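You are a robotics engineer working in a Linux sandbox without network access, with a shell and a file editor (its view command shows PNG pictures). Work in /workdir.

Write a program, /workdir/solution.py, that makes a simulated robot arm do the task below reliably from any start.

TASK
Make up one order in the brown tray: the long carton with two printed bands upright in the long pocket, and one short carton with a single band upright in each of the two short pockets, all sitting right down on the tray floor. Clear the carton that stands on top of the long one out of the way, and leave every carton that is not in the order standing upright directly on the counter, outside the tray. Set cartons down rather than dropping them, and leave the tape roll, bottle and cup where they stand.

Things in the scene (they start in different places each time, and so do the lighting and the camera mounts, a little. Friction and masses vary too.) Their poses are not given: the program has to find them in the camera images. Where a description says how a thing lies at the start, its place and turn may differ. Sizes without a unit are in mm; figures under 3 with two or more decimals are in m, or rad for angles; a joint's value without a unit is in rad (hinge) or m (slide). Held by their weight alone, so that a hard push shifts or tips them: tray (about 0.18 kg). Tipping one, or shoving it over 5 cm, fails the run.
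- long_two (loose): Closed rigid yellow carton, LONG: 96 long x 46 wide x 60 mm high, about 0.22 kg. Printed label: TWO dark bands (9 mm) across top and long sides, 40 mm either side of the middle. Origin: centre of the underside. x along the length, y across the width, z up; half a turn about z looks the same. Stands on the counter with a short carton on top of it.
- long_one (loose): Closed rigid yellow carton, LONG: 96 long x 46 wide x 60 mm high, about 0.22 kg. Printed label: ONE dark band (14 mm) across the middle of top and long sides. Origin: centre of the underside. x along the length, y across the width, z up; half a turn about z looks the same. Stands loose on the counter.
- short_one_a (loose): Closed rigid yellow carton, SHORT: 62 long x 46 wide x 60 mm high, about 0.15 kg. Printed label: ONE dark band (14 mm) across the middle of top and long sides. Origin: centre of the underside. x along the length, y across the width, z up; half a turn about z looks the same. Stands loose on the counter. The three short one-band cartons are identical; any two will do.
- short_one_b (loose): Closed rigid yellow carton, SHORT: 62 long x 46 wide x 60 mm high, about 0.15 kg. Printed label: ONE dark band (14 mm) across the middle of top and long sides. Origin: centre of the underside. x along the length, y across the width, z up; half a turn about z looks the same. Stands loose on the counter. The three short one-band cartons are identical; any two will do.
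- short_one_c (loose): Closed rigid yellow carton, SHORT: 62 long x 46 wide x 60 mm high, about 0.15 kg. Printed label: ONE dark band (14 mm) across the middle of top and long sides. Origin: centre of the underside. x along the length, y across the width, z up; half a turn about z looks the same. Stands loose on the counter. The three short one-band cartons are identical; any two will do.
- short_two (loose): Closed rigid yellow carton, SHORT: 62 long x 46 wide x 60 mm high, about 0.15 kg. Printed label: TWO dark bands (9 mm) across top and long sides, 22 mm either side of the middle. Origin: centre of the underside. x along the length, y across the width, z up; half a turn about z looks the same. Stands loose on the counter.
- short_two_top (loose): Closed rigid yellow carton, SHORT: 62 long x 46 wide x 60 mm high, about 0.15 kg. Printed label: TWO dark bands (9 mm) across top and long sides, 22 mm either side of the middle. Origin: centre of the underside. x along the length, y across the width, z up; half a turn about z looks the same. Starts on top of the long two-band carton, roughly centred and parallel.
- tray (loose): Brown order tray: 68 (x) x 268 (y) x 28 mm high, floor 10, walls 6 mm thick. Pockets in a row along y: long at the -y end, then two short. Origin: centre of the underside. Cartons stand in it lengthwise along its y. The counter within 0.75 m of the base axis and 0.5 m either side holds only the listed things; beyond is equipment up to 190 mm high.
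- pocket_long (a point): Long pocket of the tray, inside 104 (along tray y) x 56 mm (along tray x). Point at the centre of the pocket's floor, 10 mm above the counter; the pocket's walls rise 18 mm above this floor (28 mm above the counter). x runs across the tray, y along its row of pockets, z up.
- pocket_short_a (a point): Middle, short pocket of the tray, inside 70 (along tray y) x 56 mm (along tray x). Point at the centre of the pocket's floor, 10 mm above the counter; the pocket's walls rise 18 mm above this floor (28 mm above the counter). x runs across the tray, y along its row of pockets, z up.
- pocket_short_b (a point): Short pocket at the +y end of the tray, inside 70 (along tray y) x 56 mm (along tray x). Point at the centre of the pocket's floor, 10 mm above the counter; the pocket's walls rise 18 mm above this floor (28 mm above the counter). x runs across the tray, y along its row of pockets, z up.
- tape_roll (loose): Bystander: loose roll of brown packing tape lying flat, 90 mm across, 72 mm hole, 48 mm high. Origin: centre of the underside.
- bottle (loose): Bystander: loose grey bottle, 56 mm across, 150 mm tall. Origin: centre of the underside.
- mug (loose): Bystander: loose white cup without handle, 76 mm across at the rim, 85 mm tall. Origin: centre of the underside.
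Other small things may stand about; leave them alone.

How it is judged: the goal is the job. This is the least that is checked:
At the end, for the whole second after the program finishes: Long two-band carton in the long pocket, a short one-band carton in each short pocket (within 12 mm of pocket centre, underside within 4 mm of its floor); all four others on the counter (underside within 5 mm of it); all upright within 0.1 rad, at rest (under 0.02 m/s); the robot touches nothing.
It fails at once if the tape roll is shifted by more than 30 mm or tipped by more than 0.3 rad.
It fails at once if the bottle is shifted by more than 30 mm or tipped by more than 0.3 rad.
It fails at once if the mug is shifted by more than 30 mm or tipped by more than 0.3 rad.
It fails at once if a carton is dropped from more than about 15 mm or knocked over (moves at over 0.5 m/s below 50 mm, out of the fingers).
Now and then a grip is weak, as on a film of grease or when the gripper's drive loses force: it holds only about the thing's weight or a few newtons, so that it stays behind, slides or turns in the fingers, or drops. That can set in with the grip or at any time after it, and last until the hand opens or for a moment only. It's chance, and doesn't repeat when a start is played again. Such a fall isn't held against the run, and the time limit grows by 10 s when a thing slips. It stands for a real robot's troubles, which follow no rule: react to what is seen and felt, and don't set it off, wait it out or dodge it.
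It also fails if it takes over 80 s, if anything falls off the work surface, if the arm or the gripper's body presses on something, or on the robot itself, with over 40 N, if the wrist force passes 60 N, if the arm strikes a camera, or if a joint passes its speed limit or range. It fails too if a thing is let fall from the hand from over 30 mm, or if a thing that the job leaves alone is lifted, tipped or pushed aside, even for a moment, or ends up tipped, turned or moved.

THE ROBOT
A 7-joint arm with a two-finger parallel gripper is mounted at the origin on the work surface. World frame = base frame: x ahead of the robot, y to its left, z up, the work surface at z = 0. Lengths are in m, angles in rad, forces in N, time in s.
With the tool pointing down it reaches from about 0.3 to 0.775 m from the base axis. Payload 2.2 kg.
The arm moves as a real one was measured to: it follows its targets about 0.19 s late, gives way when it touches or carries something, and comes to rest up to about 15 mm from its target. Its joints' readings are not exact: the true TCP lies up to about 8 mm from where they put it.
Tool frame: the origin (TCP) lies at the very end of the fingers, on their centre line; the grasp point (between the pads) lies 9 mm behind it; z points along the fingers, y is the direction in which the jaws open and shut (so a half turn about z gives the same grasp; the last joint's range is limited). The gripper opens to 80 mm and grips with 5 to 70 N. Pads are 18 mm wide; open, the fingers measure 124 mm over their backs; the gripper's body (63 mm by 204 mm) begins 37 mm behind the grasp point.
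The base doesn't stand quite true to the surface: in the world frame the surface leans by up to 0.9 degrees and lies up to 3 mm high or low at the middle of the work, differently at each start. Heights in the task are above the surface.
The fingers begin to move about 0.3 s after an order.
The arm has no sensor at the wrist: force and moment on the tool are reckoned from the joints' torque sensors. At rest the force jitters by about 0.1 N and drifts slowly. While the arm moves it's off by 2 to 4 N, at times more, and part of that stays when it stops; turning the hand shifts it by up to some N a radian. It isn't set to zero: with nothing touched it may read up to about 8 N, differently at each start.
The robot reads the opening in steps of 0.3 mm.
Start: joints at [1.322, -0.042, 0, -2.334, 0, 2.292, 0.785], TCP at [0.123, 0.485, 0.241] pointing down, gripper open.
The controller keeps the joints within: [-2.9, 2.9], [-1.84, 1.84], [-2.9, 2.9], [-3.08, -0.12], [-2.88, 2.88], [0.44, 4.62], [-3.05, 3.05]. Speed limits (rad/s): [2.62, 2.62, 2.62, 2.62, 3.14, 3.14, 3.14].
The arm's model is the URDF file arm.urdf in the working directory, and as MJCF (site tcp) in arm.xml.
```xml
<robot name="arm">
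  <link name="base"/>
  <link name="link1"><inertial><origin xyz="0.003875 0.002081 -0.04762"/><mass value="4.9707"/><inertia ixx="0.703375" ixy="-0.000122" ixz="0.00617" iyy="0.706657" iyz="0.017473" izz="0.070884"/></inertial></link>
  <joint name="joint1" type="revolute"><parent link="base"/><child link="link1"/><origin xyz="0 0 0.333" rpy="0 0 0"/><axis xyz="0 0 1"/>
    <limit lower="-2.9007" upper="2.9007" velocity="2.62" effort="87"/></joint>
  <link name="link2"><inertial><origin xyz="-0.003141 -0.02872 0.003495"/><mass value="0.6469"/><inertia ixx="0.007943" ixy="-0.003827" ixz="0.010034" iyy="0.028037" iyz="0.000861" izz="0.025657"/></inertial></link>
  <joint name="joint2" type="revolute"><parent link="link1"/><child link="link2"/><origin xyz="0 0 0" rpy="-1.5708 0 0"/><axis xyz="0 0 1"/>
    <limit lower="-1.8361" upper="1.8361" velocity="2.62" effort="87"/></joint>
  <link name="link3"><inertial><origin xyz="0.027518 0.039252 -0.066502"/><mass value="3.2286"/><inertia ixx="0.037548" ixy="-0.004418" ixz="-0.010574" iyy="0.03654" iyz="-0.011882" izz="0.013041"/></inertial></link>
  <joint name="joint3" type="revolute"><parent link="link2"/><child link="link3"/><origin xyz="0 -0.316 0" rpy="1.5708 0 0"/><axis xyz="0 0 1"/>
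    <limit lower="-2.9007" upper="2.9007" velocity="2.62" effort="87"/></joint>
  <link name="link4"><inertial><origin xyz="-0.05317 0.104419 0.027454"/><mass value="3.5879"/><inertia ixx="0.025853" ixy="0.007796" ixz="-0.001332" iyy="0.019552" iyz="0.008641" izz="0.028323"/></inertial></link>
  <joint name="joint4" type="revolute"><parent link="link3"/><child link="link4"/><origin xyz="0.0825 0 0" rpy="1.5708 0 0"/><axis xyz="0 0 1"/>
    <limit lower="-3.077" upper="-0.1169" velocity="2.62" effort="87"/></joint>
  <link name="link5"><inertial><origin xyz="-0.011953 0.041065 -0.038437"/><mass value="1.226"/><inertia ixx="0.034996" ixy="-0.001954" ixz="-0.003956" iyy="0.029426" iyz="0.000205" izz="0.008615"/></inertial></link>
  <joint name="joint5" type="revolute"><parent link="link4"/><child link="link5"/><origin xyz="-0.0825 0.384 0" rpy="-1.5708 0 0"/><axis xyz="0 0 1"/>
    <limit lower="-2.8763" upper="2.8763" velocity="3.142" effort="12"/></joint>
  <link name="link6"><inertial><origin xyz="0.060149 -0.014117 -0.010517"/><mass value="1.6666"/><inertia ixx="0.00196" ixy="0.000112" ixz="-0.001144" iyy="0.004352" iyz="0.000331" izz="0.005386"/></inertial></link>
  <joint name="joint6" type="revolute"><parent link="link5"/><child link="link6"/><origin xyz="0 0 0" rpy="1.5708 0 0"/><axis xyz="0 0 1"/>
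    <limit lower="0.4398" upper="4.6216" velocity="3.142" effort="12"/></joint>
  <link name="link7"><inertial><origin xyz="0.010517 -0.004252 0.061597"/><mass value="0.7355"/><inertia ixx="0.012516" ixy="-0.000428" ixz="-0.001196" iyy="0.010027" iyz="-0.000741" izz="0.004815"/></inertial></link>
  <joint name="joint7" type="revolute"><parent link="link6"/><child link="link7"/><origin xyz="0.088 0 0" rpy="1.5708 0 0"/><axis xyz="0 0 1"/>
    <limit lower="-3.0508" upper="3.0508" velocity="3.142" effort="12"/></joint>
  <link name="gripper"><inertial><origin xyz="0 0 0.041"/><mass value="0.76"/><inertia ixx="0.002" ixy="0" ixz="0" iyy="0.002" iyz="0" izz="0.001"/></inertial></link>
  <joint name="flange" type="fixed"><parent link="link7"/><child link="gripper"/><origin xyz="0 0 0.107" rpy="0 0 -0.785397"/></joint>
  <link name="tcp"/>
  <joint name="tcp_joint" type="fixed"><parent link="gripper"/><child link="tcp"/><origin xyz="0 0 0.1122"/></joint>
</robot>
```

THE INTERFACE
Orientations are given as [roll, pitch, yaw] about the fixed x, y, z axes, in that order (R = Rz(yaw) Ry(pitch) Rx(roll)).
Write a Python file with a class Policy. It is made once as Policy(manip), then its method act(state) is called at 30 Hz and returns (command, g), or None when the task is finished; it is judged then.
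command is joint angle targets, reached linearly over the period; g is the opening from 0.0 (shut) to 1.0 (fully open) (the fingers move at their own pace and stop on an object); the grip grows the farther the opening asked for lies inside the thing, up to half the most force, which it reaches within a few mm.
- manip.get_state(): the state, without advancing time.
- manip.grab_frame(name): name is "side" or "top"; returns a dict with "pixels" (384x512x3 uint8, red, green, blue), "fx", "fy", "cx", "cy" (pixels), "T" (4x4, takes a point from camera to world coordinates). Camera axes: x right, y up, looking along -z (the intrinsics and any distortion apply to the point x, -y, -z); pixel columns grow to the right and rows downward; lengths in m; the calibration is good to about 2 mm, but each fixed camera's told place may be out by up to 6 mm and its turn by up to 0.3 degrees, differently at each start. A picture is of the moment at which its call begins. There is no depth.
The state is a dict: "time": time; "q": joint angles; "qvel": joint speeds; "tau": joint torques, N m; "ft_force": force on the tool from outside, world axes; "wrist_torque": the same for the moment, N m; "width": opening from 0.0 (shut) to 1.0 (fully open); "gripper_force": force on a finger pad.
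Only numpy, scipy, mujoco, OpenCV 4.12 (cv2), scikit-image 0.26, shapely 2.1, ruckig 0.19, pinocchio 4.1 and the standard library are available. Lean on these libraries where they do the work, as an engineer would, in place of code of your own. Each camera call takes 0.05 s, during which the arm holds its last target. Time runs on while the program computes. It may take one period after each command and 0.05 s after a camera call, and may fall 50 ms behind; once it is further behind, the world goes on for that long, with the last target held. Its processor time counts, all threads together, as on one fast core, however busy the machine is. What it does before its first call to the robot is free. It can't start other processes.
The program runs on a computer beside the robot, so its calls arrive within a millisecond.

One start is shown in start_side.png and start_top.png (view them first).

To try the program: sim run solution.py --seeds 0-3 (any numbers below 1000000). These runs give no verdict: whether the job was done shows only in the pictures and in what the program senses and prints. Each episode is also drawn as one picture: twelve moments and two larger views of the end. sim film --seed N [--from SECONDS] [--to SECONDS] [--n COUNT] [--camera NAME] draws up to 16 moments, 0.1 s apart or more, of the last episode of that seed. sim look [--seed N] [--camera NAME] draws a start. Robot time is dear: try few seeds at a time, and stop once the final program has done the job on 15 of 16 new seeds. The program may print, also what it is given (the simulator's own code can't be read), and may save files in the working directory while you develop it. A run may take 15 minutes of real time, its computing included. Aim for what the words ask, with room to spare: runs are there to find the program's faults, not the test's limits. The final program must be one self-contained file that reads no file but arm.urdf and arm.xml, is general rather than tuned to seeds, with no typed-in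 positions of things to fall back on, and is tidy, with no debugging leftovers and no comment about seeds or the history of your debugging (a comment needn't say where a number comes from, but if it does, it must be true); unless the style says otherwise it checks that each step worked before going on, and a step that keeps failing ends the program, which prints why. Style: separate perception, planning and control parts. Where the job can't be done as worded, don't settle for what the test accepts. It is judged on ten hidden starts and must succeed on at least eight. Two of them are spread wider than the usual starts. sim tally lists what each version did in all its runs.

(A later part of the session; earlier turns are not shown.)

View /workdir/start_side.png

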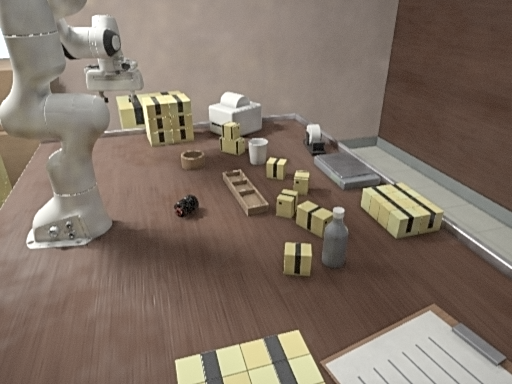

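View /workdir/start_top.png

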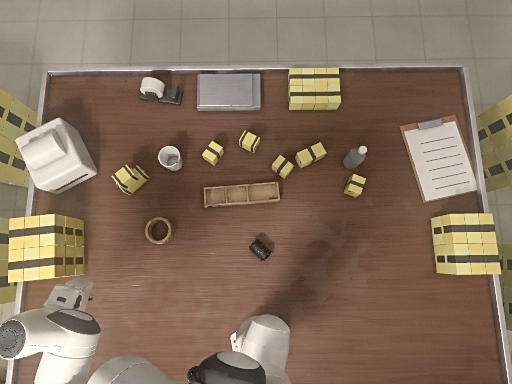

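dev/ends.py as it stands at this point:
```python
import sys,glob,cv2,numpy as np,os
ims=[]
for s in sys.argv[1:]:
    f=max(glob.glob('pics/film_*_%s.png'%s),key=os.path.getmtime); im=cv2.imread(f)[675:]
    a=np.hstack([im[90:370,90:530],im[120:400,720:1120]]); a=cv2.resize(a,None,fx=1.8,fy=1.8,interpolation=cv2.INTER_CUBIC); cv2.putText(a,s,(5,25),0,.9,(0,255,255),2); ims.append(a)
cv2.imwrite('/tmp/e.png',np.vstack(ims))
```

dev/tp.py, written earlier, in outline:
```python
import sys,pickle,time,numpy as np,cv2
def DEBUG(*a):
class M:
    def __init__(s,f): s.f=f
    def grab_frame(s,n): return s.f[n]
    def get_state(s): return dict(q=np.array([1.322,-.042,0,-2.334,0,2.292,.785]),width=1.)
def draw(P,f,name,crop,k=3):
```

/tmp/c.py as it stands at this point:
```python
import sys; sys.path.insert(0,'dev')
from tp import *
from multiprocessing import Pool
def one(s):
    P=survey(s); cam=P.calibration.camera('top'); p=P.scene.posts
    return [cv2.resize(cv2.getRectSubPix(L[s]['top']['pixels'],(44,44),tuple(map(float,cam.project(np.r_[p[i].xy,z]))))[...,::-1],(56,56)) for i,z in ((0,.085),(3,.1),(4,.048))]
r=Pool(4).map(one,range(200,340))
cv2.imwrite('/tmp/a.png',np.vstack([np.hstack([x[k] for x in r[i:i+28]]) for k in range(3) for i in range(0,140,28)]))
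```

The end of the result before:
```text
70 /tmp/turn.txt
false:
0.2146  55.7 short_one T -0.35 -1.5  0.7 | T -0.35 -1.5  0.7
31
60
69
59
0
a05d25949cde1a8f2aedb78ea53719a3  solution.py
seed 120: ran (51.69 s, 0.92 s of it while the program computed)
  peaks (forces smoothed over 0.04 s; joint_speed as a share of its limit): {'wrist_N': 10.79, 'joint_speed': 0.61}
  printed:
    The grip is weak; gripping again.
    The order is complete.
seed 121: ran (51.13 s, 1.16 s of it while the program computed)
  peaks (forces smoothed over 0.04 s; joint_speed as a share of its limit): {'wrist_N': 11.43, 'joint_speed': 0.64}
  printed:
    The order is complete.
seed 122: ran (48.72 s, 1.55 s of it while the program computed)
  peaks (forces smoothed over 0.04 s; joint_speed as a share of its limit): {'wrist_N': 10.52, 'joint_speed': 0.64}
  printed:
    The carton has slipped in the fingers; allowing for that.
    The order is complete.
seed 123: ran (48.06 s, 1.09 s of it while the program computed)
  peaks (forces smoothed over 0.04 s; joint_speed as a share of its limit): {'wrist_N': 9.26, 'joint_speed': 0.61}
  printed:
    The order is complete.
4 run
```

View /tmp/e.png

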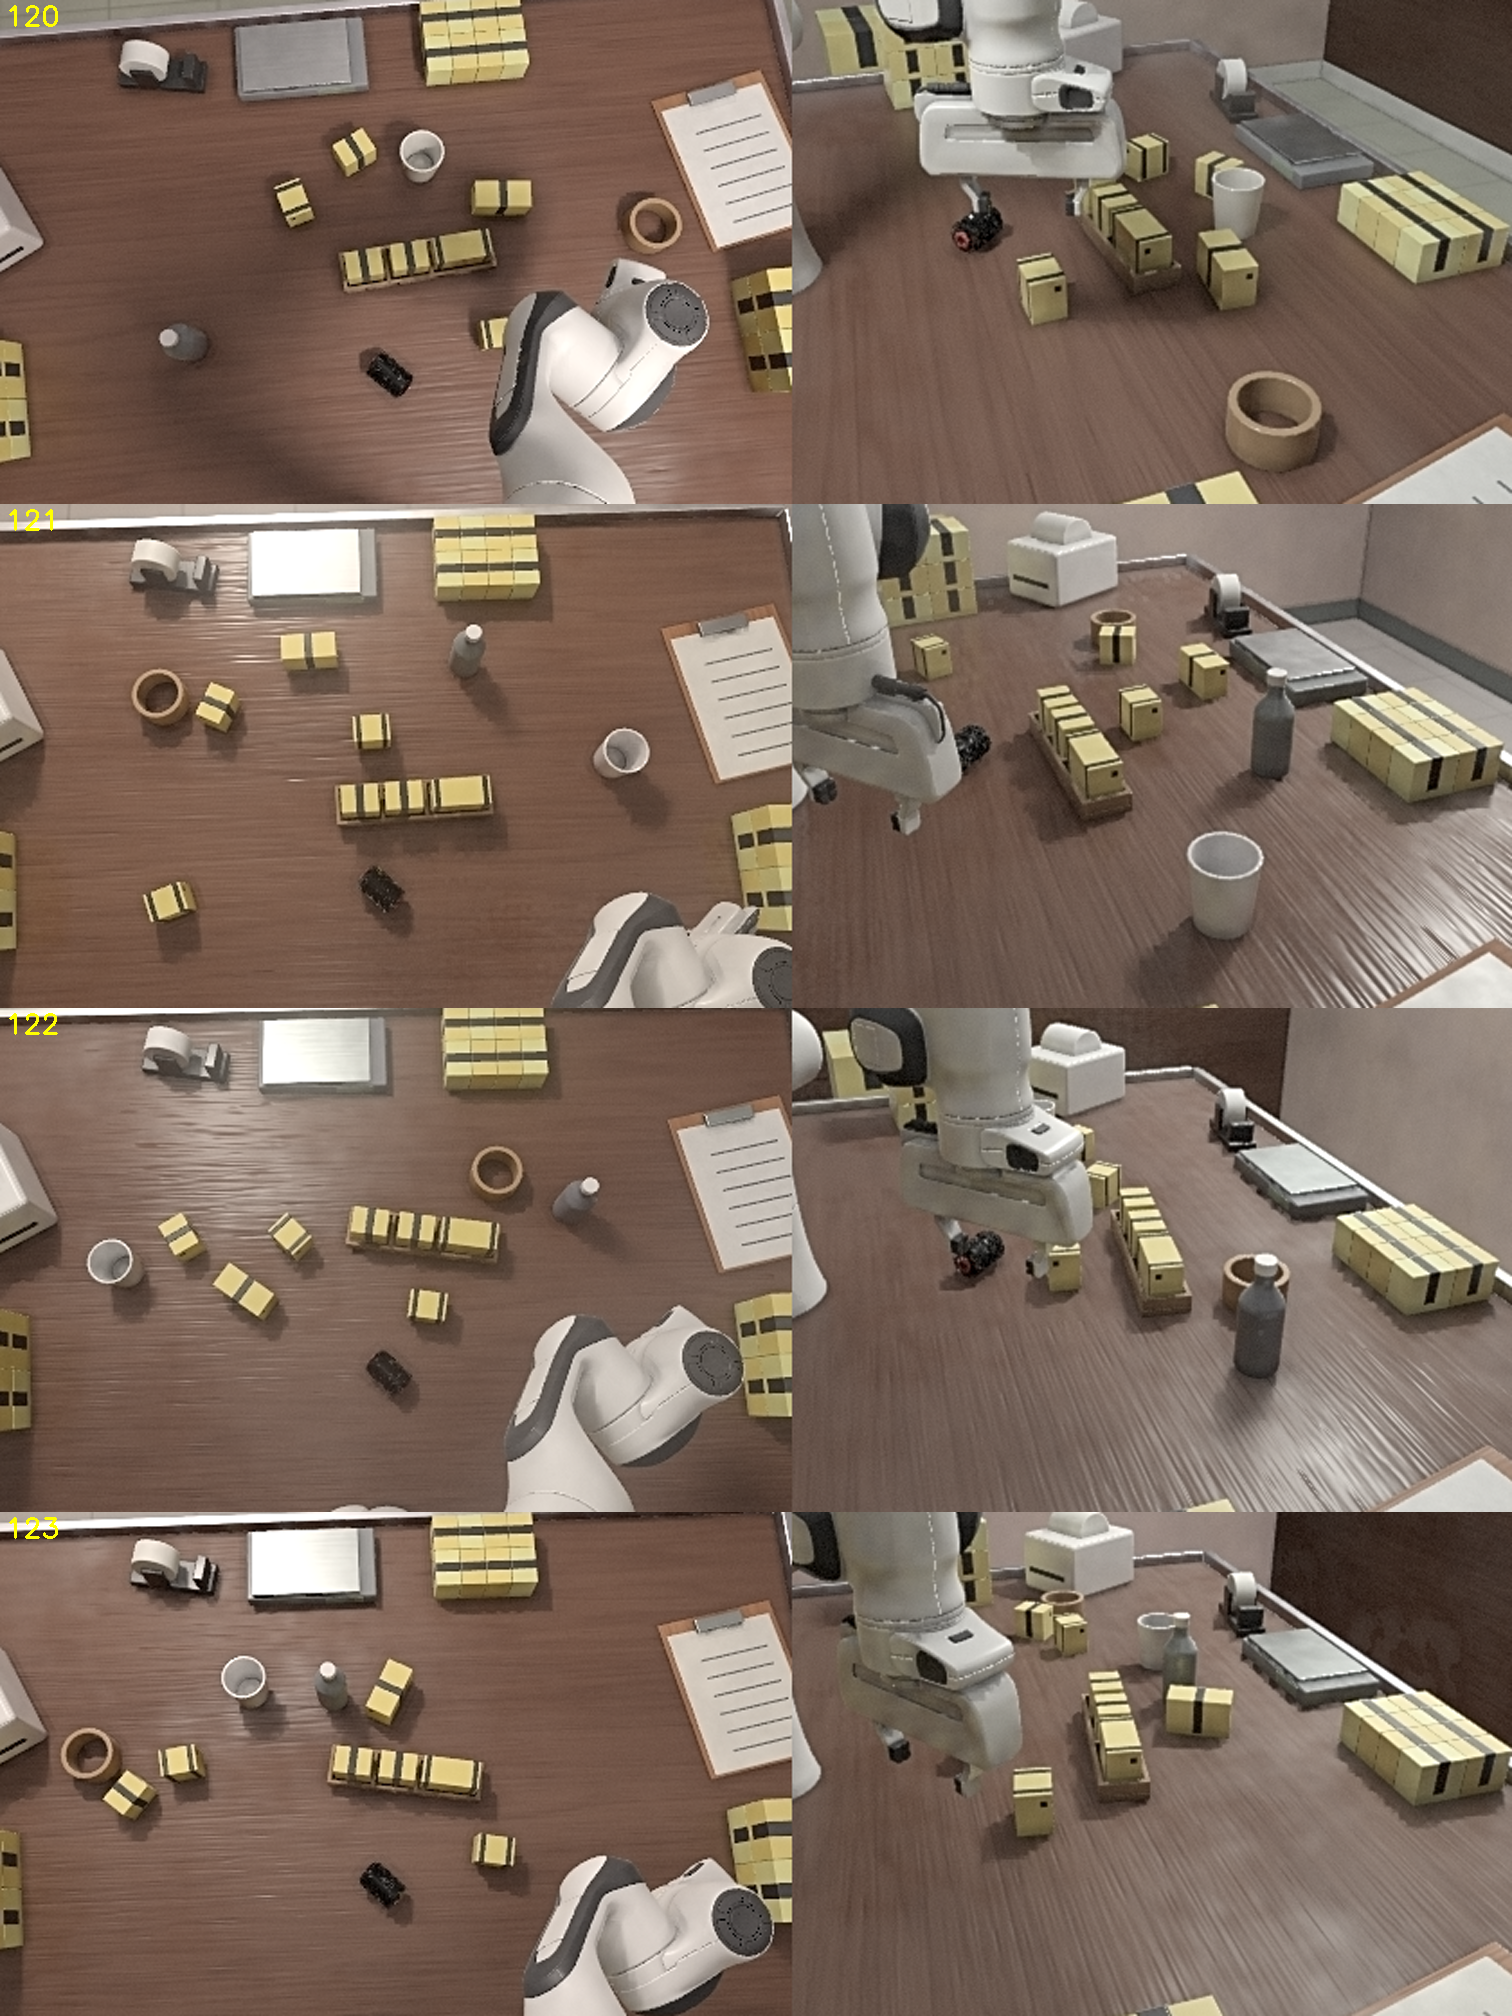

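```bash
cd /workdir && sim run solution.py --seeds 124-127 | grep -v drawn; python dev/ends.py 124 125 126 127
```

View /tmp/e.png

```text
seed 124: ran (37.71 s, 3.71 s of it while the program computed)
  peaks (forces smoothed over 0.04 s; joint_speed as a share of its limit): {'wrist_N': 10.42, 'joint_speed': 0.61}
  printed:
    Stopped: the hand has no room to bring a long_two carton to its pocket.
seed 125: ran (50.24 s, 1.27 s of it while the program computed)
  peaks (forces smoothed over 0.04 s; joint_speed as a share of its limit): {'wrist_N': 8.76, 'joint_speed': 0.61}
  printed:
    The grip is weak; gripping again.
    The order is complete.
seed 126: ran (48.62 s, 0.98 s of it while the program computed)
  peaks (forces smoothed over 0.04 s; joint_speed as a share of its limit): {'wrist_N': 12.17, 'joint_speed': 0.65}
  printed:
    The order is complete.
seed 127: ran (50.68 s, 0.94 s of it while the program computed)
  peaks (forces smoothed over 0.04 s; joint_speed as a share of its limit): {'wrist_N': 11.5, 'joint_speed': 0.65}
  printed:
    The order is complete.
4 run
```

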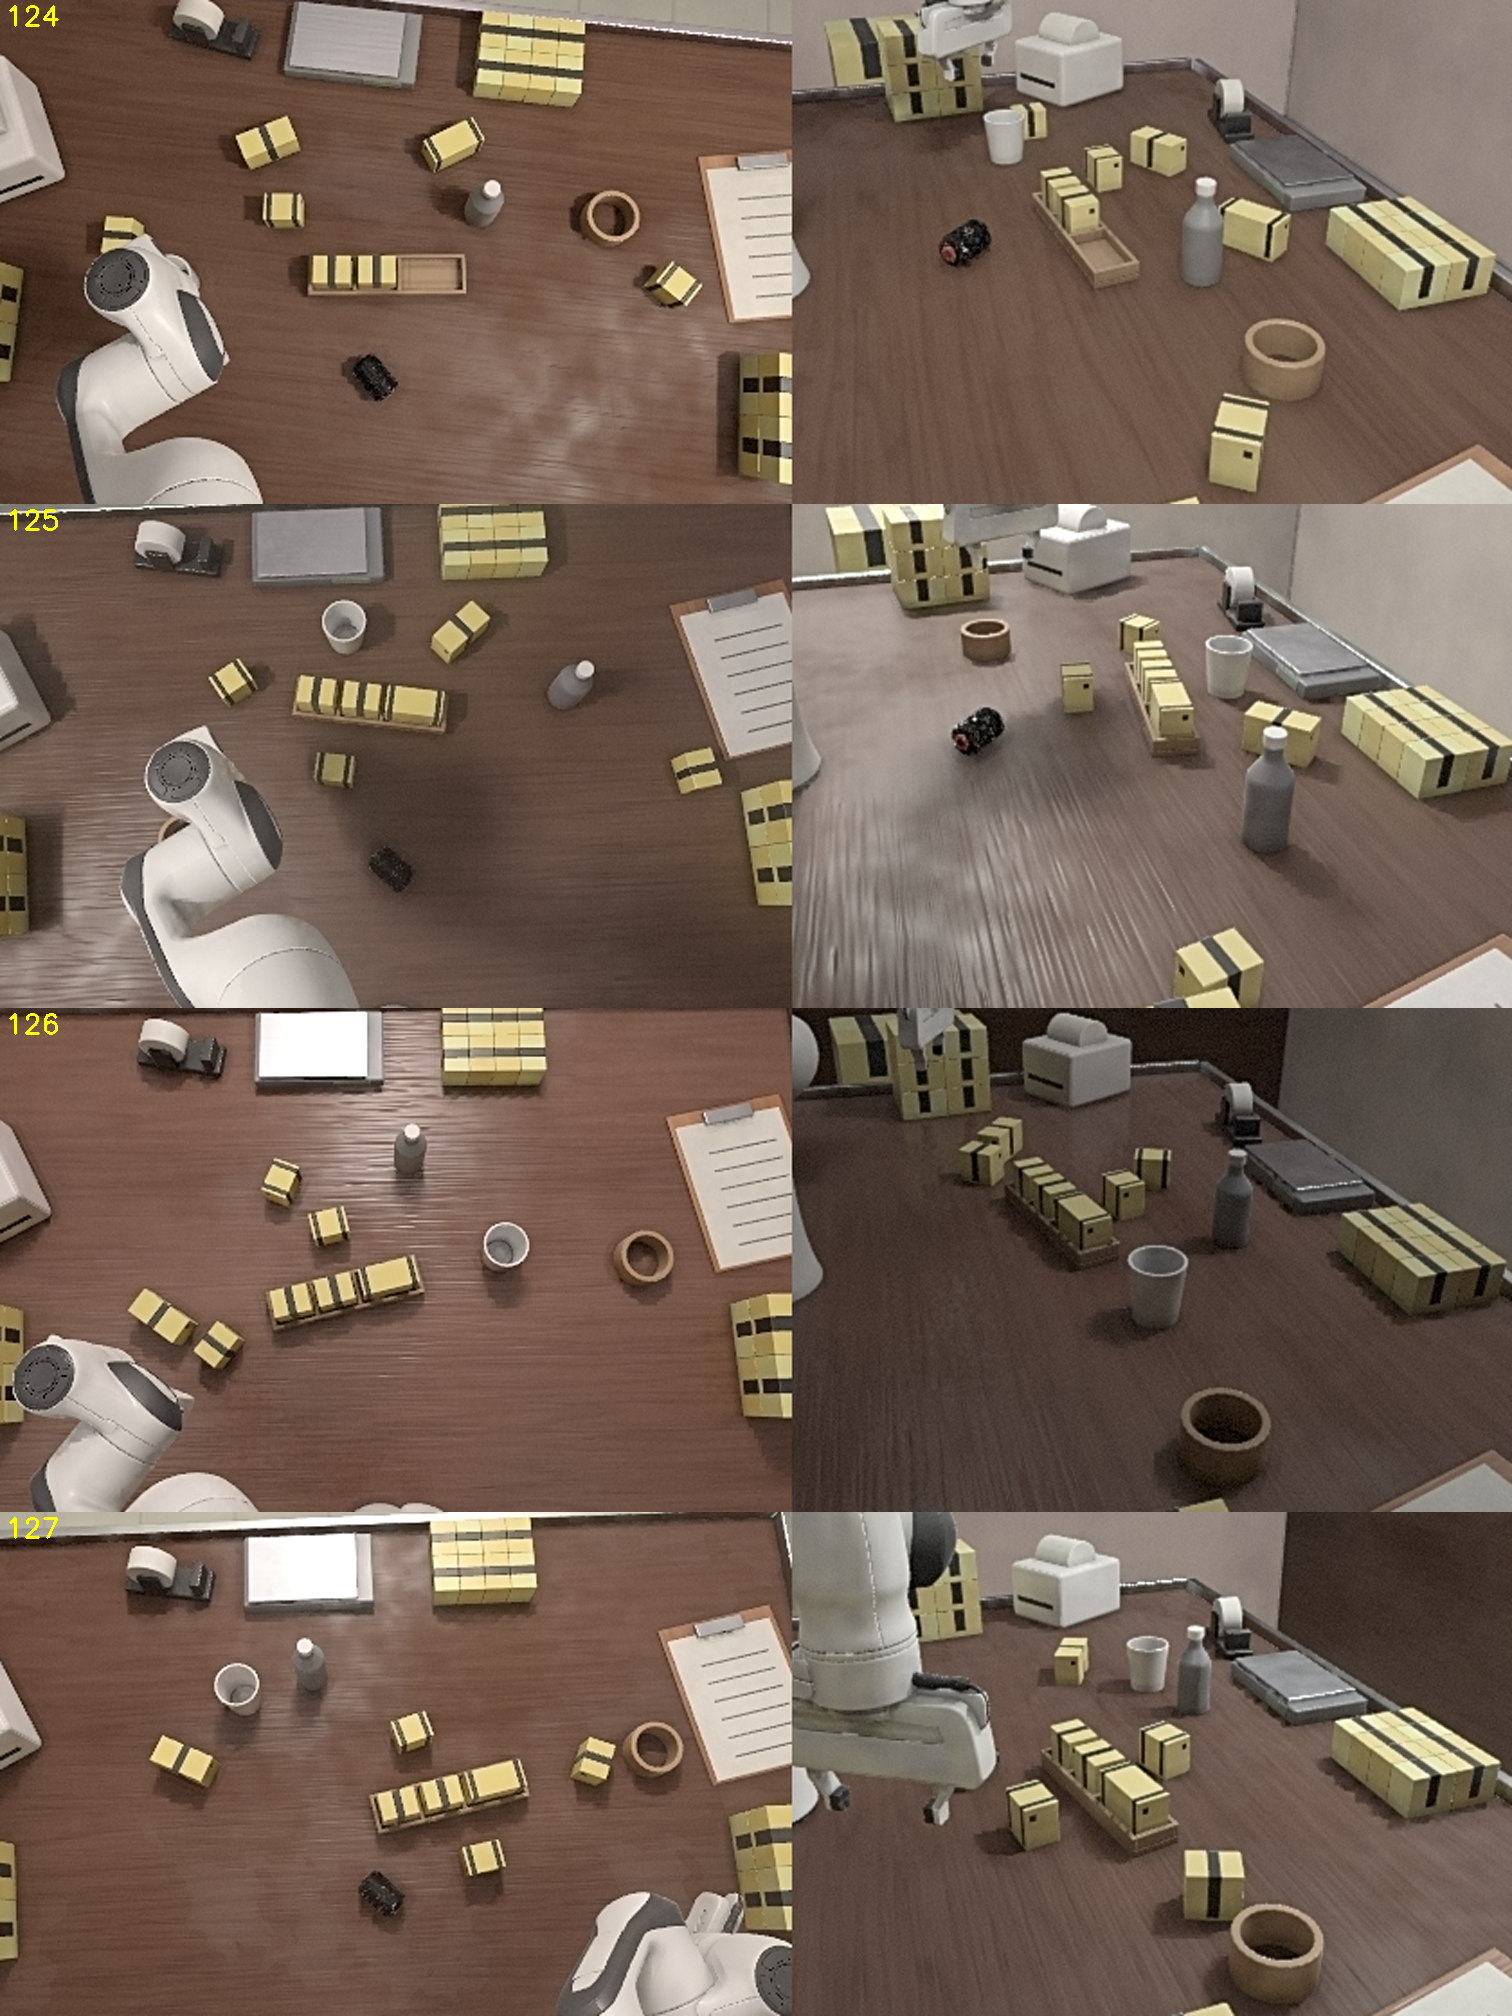

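```bash
cd /workdir && export OMP_NUM_THREADS=1; for c in top side; do p=$(sim look --seed 124 --camera $c | sed 's/picture: //'); mv $p data/look/${c}_124.png; done; sed -i 's/range(200,340)/[124]/' dev/reg2.py; python dev/reg2.py >/dev/null; cat > /tmp/g.py <<'E'
import sys; sys.path.insert(0,'dev')
from tp import *
P=survey(124); sc=P.scene; pl=Planner(P.calibration); q=P.manip.get_state()['q']
top=max(sc.cartons,key=lambda c:c.p[2]); sc.cartons.remove(top); c=[x for x in sc.cartons if x.kind=='long_two'][0]; c.handled=True
print(c.p,heading(c.R[:,0]),sc.posts[1].xy,(np.r_[sc.posts[1].xy,0]-c.p)@c.R)
ob=pl.obstacles(sc.without(c)); pl.MAX_OUTWARD_LEAN=1.; rows=[]
for g in grasps_for(c):
    p=tool_pose(c,g); body=p.p+pl.body@p.R.T; r,o=pl.room_at(sc,ob,c,g,1.2)
    if r>-.004:
        ok=[pl.reach(q,raised(x,.1),x) is not None for x in (p,Pose(p.p,p.R*[-1,-1,1]))]
        print(g.p*1e3,'lean %.0f out %.0f room %.1f obst %.1f eq %.0f'%(np.degrees(np.arccos(-p.R[2,2].clip(-1,1))),np.degrees(np.arcsin(p.R[:2,2]@p.p[:2]/np.hypot(*p.p[:2]))),r*1e3,ob.clearance(body)*1e3,sc.equipment.clearance(body)*1e3),ok)
E
python /tmp/g.py
```

```text
[ 0.713 -0.097  0.03 ] 2.0943951023931953 [ 0.606 -0.158] [ 0.     0.123 -0.03 ]
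[-13.636   0.      5.636] lean 45 out -26 room -1.8 obst -1.8 eq 0 [False, False]
[13.636  0.     5.636] lean 45 out 25 room -2.3 obst -2.3 eq 28 [False, True]
[-29.5     0.      4.206] lean 30 out -19 room -0.8 obst -0.8 eq 0 [False, False]
[29.5    0.     4.206] lean 30 out 17 room -1.3 obst -1.3 eq 28 [True, True]
[-13.636   0.     12.636] lean 45 out -26 room -1.8 obst -1.8 eq 0 [False, False]
[13.636  0.    12.636] lean 45 out 25 room -2.3 obst -2.3 eq 28 [False, True]
[-27.636   0.      5.636] lean 45 out -27 room 1.5 obst 9.7 eq 0 [False, False]
[27.636  0.     5.636] lean 45 out 25 room 9.2 obst 9.2 eq 28 [False, True]
[-13.636   0.     18.636] lean 45 out -26 room -1.8 obst -1.8 eq 0 [False, False]
[13.636  0.    18.636] lean 45 out 25 room -2.3 obst -2.3 eq 28 [False, True]
[-29.5     0.     11.206] lean 30 out -19 room -0.8 obst -0.8 eq 0 [False, False]
[29.5    0.    11.206] lean 30 out 17 room -1.3 obst -1.3 eq 28 [True, True]
[-27.636   0.     12.636] lean 45 out -27 room 1.5 obst 9.7 eq 0 [False, False]
[27.636  0.    12.636] lean 45 out 25 room 9.2 obst 9.2 eq 28 [False, True]
[-29.5     0.     17.206] lean 30 out -19 room -0.8 obst -0.8 eq 0 [False, False]
[29.5    0.    17.206] lean 30 out 17 room -1.3 obst -1.3 eq 28 [True, True]
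[-27.636   0.     18.636] lean 45 out -27 room 1.5 obst 9.7 eq 0 [False, False]
[27.636  0.    18.636] lean 45 out 25 room 9.2 obst 9.2 eq 28 [False, True]
```

```bash
cd /workdir && md5sum solution.py; sim run solution.py --seeds 128-131 | grep -v drawn; python dev/ends.py 128 129 130 131
```

View /tmp/e.png

```text
a05d25949cde1a8f2aedb78ea53719a3  solution.py
seed 128: ran (47.91 s, 0.81 s of it while the program computed)
  peaks (forces smoothed over 0.04 s; joint_speed as a share of its limit): {'wrist_N': 10.59, 'joint_speed': 0.61}
  printed:
    The order is complete.
seed 129: ran (47.89 s, 1.23 s of it while the program computed)
  peaks (forces smoothed over 0.04 s; joint_speed as a share of its limit): {'wrist_N': 9.83, 'joint_speed': 0.61}
  printed:
    The order is complete.
seed 130: ran (48.3 s, 0.97 s of it while the program computed)
  peaks (forces smoothed over 0.04 s; joint_speed as a share of its limit): {'wrist_N': 10.28, 'joint_speed': 0.61}
  printed:
    The order is complete.
seed 131: ran (46.5 s, 1.13 s of it while the program computed)
  peaks (forces smoothed over 0.04 s; joint_speed as a share of its limit): {'wrist_N': 10.45, 'joint_speed': 0.61}
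  printed:
    The order is complete.
4 run
```

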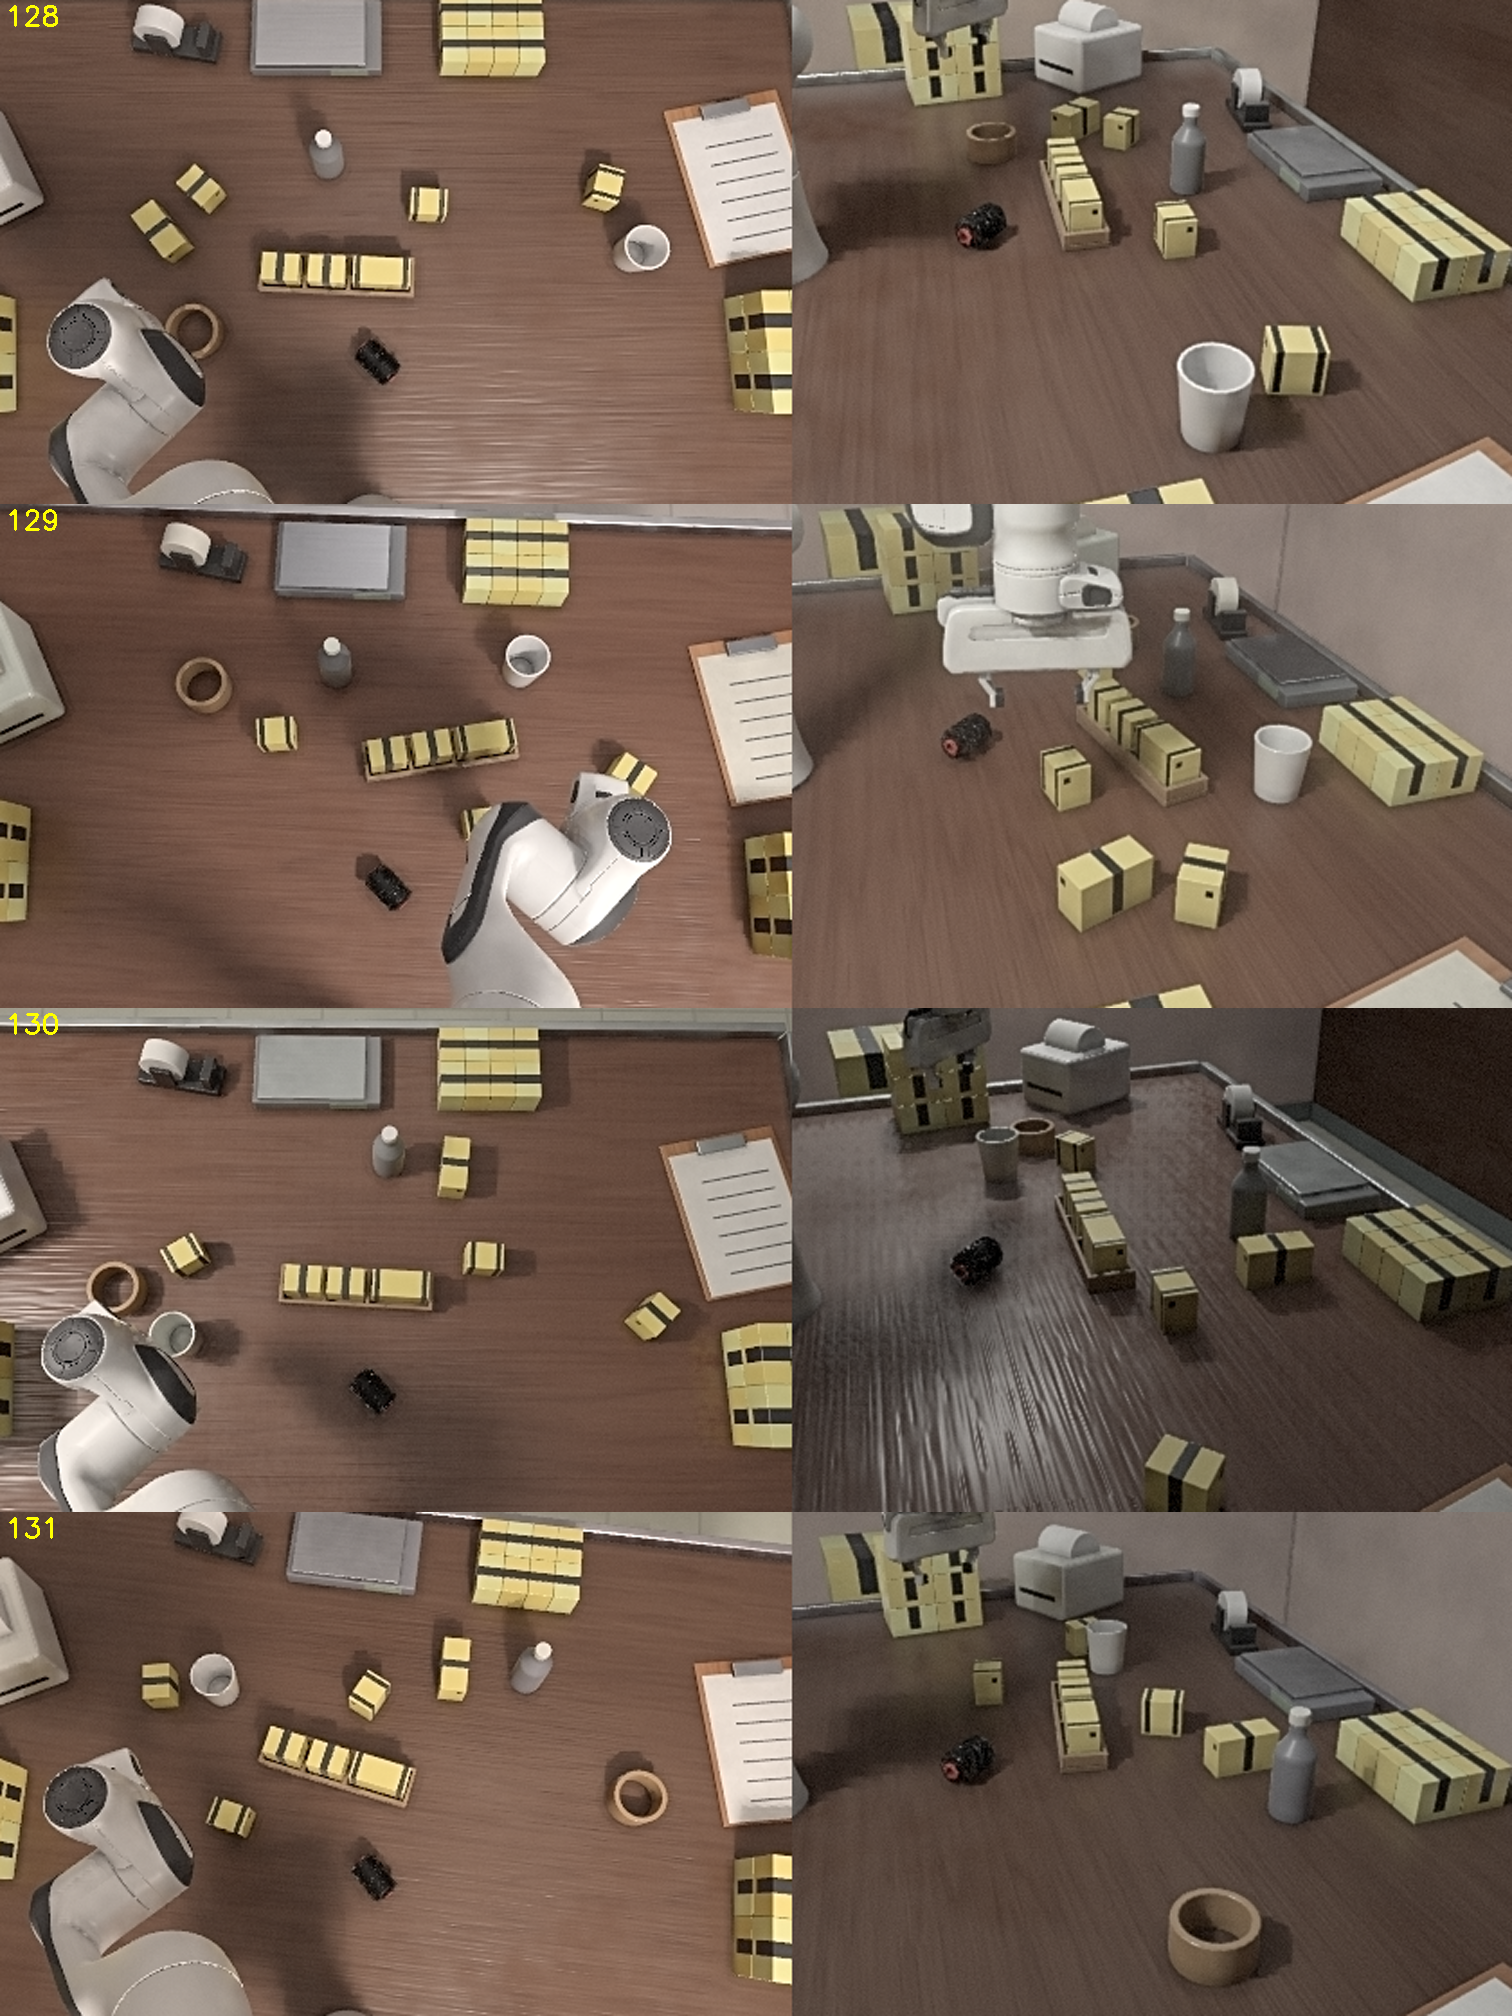

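```bash
cd /workdir && sim run solution.py --seeds 132-135 | grep -v drawn; python dev/ends.py 132 133 134 135; sim tally | tail -6
```

View /tmp/e.png

```text
seed 132: ran (49.51 s, 1.38 s of it while the program computed)
  peaks (forces smoothed over 0.04 s; joint_speed as a share of its limit): {'wrist_N': 8.75, 'joint_speed': 0.61}
  printed:
    The order is complete.
seed 133: ran (50.68 s, 0.95 s of it while the program computed)
  peaks (forces smoothed over 0.04 s; joint_speed as a share of its limit): {'wrist_N': 8.85, 'joint_speed': 0.61}
  printed:
    The grip is weak; gripping again.
    The order is complete.
seed 134: ran (48.52 s, 0.98 s of it while the program computed)
  peaks (forces smoothed over 0.04 s; joint_speed as a share of its limit): {'wrist_N': 11.29, 'joint_speed': 0.62}
  printed:
    The grip is weak; gripping again.
    The order is complete.
seed 135: ran (47.86 s, 1.23 s of it while the program computed)
  peaks (forces smoothed over 0.04 s; joint_speed as a share of its limit): {'wrist_N': 15.42, 'joint_speed': 0.65}
  printed:
    The order is complete.
4 run
version 13, dev/dbg.py: 2 runs, on seeds 101,104; peak wrist force 11 N, highest fall 0 mm, largest shift of a thing to be left alone 0 mm
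version 14, solution.py: 4 runs, on seeds 104-107; peak wrist force 13 N, highest fall 1 mm, largest shift of a thing to be left alone 0 mm
version 15, solution.py: 4 runs, on seeds 110-113; peak wrist force 13 N, highest fall 0 mm, largest shift of a thing to be left alone 0 mm
version 16, dev/dbg.py: 1 runs, on seeds 112; peak wrist force 4 N, highest fall 0 mm, largest shift of a thing to be left alone 0 mm
version 17, dev/dbg.py: 2 runs, on seeds 112-113; peak wrist force 10 N, highest fall 0 mm, largest shift of a thing to be left alone 0 mm
version 18, solution.py as it stands: 16 runs, on seeds 120-135; peak wrist force 15 N, highest fall 1 mm, largest shift of a thing to be left alone 0 mm
```

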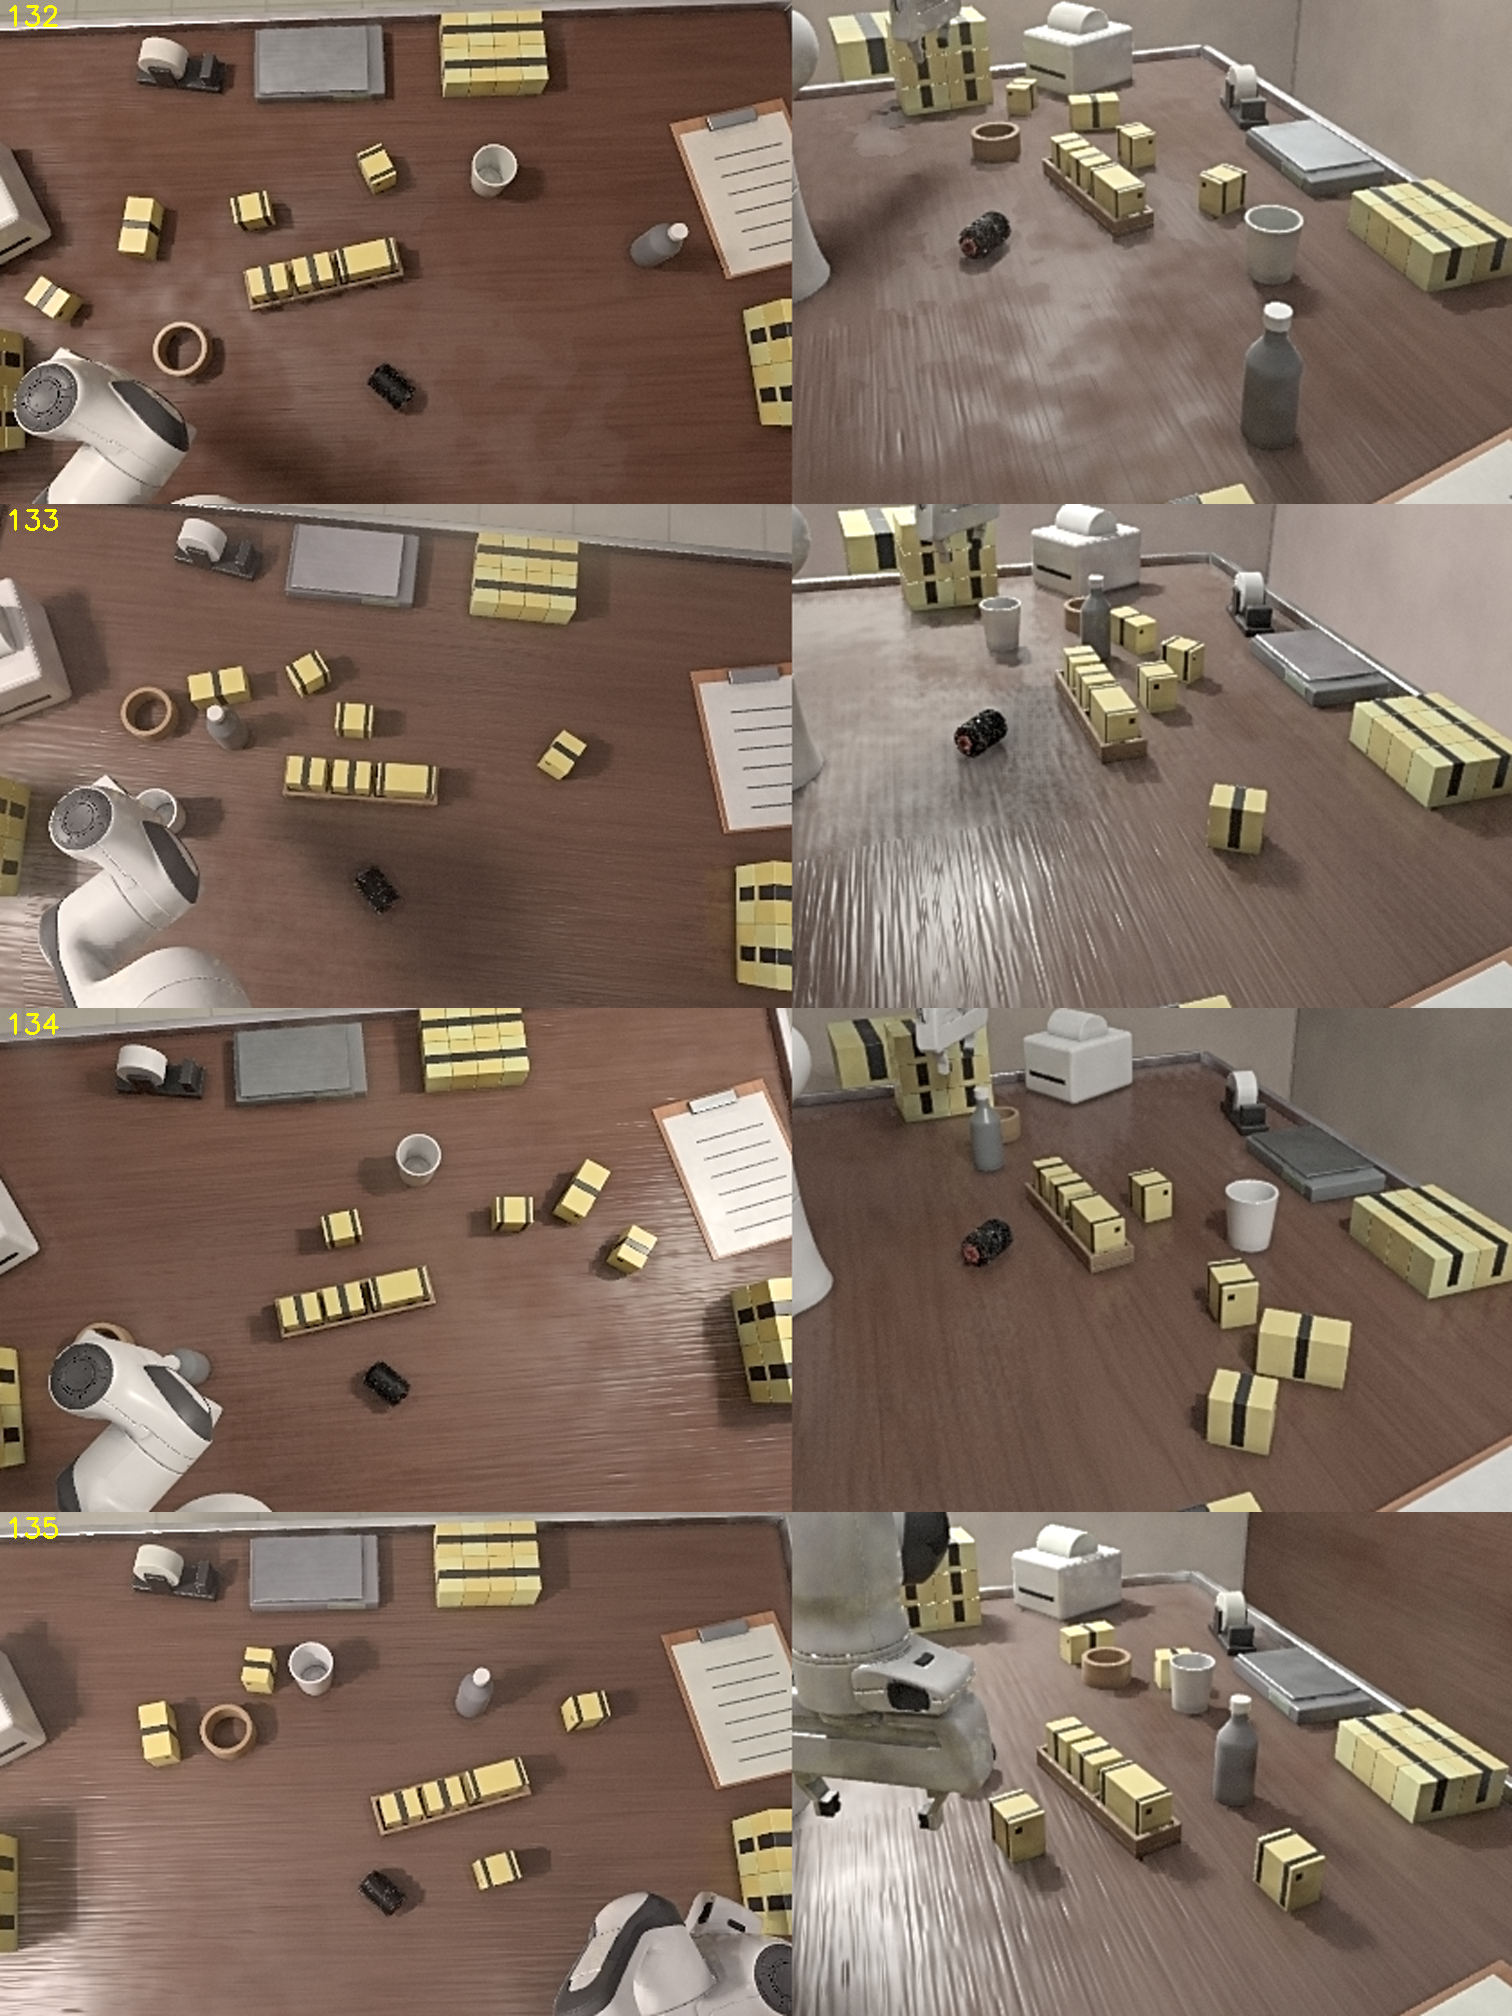

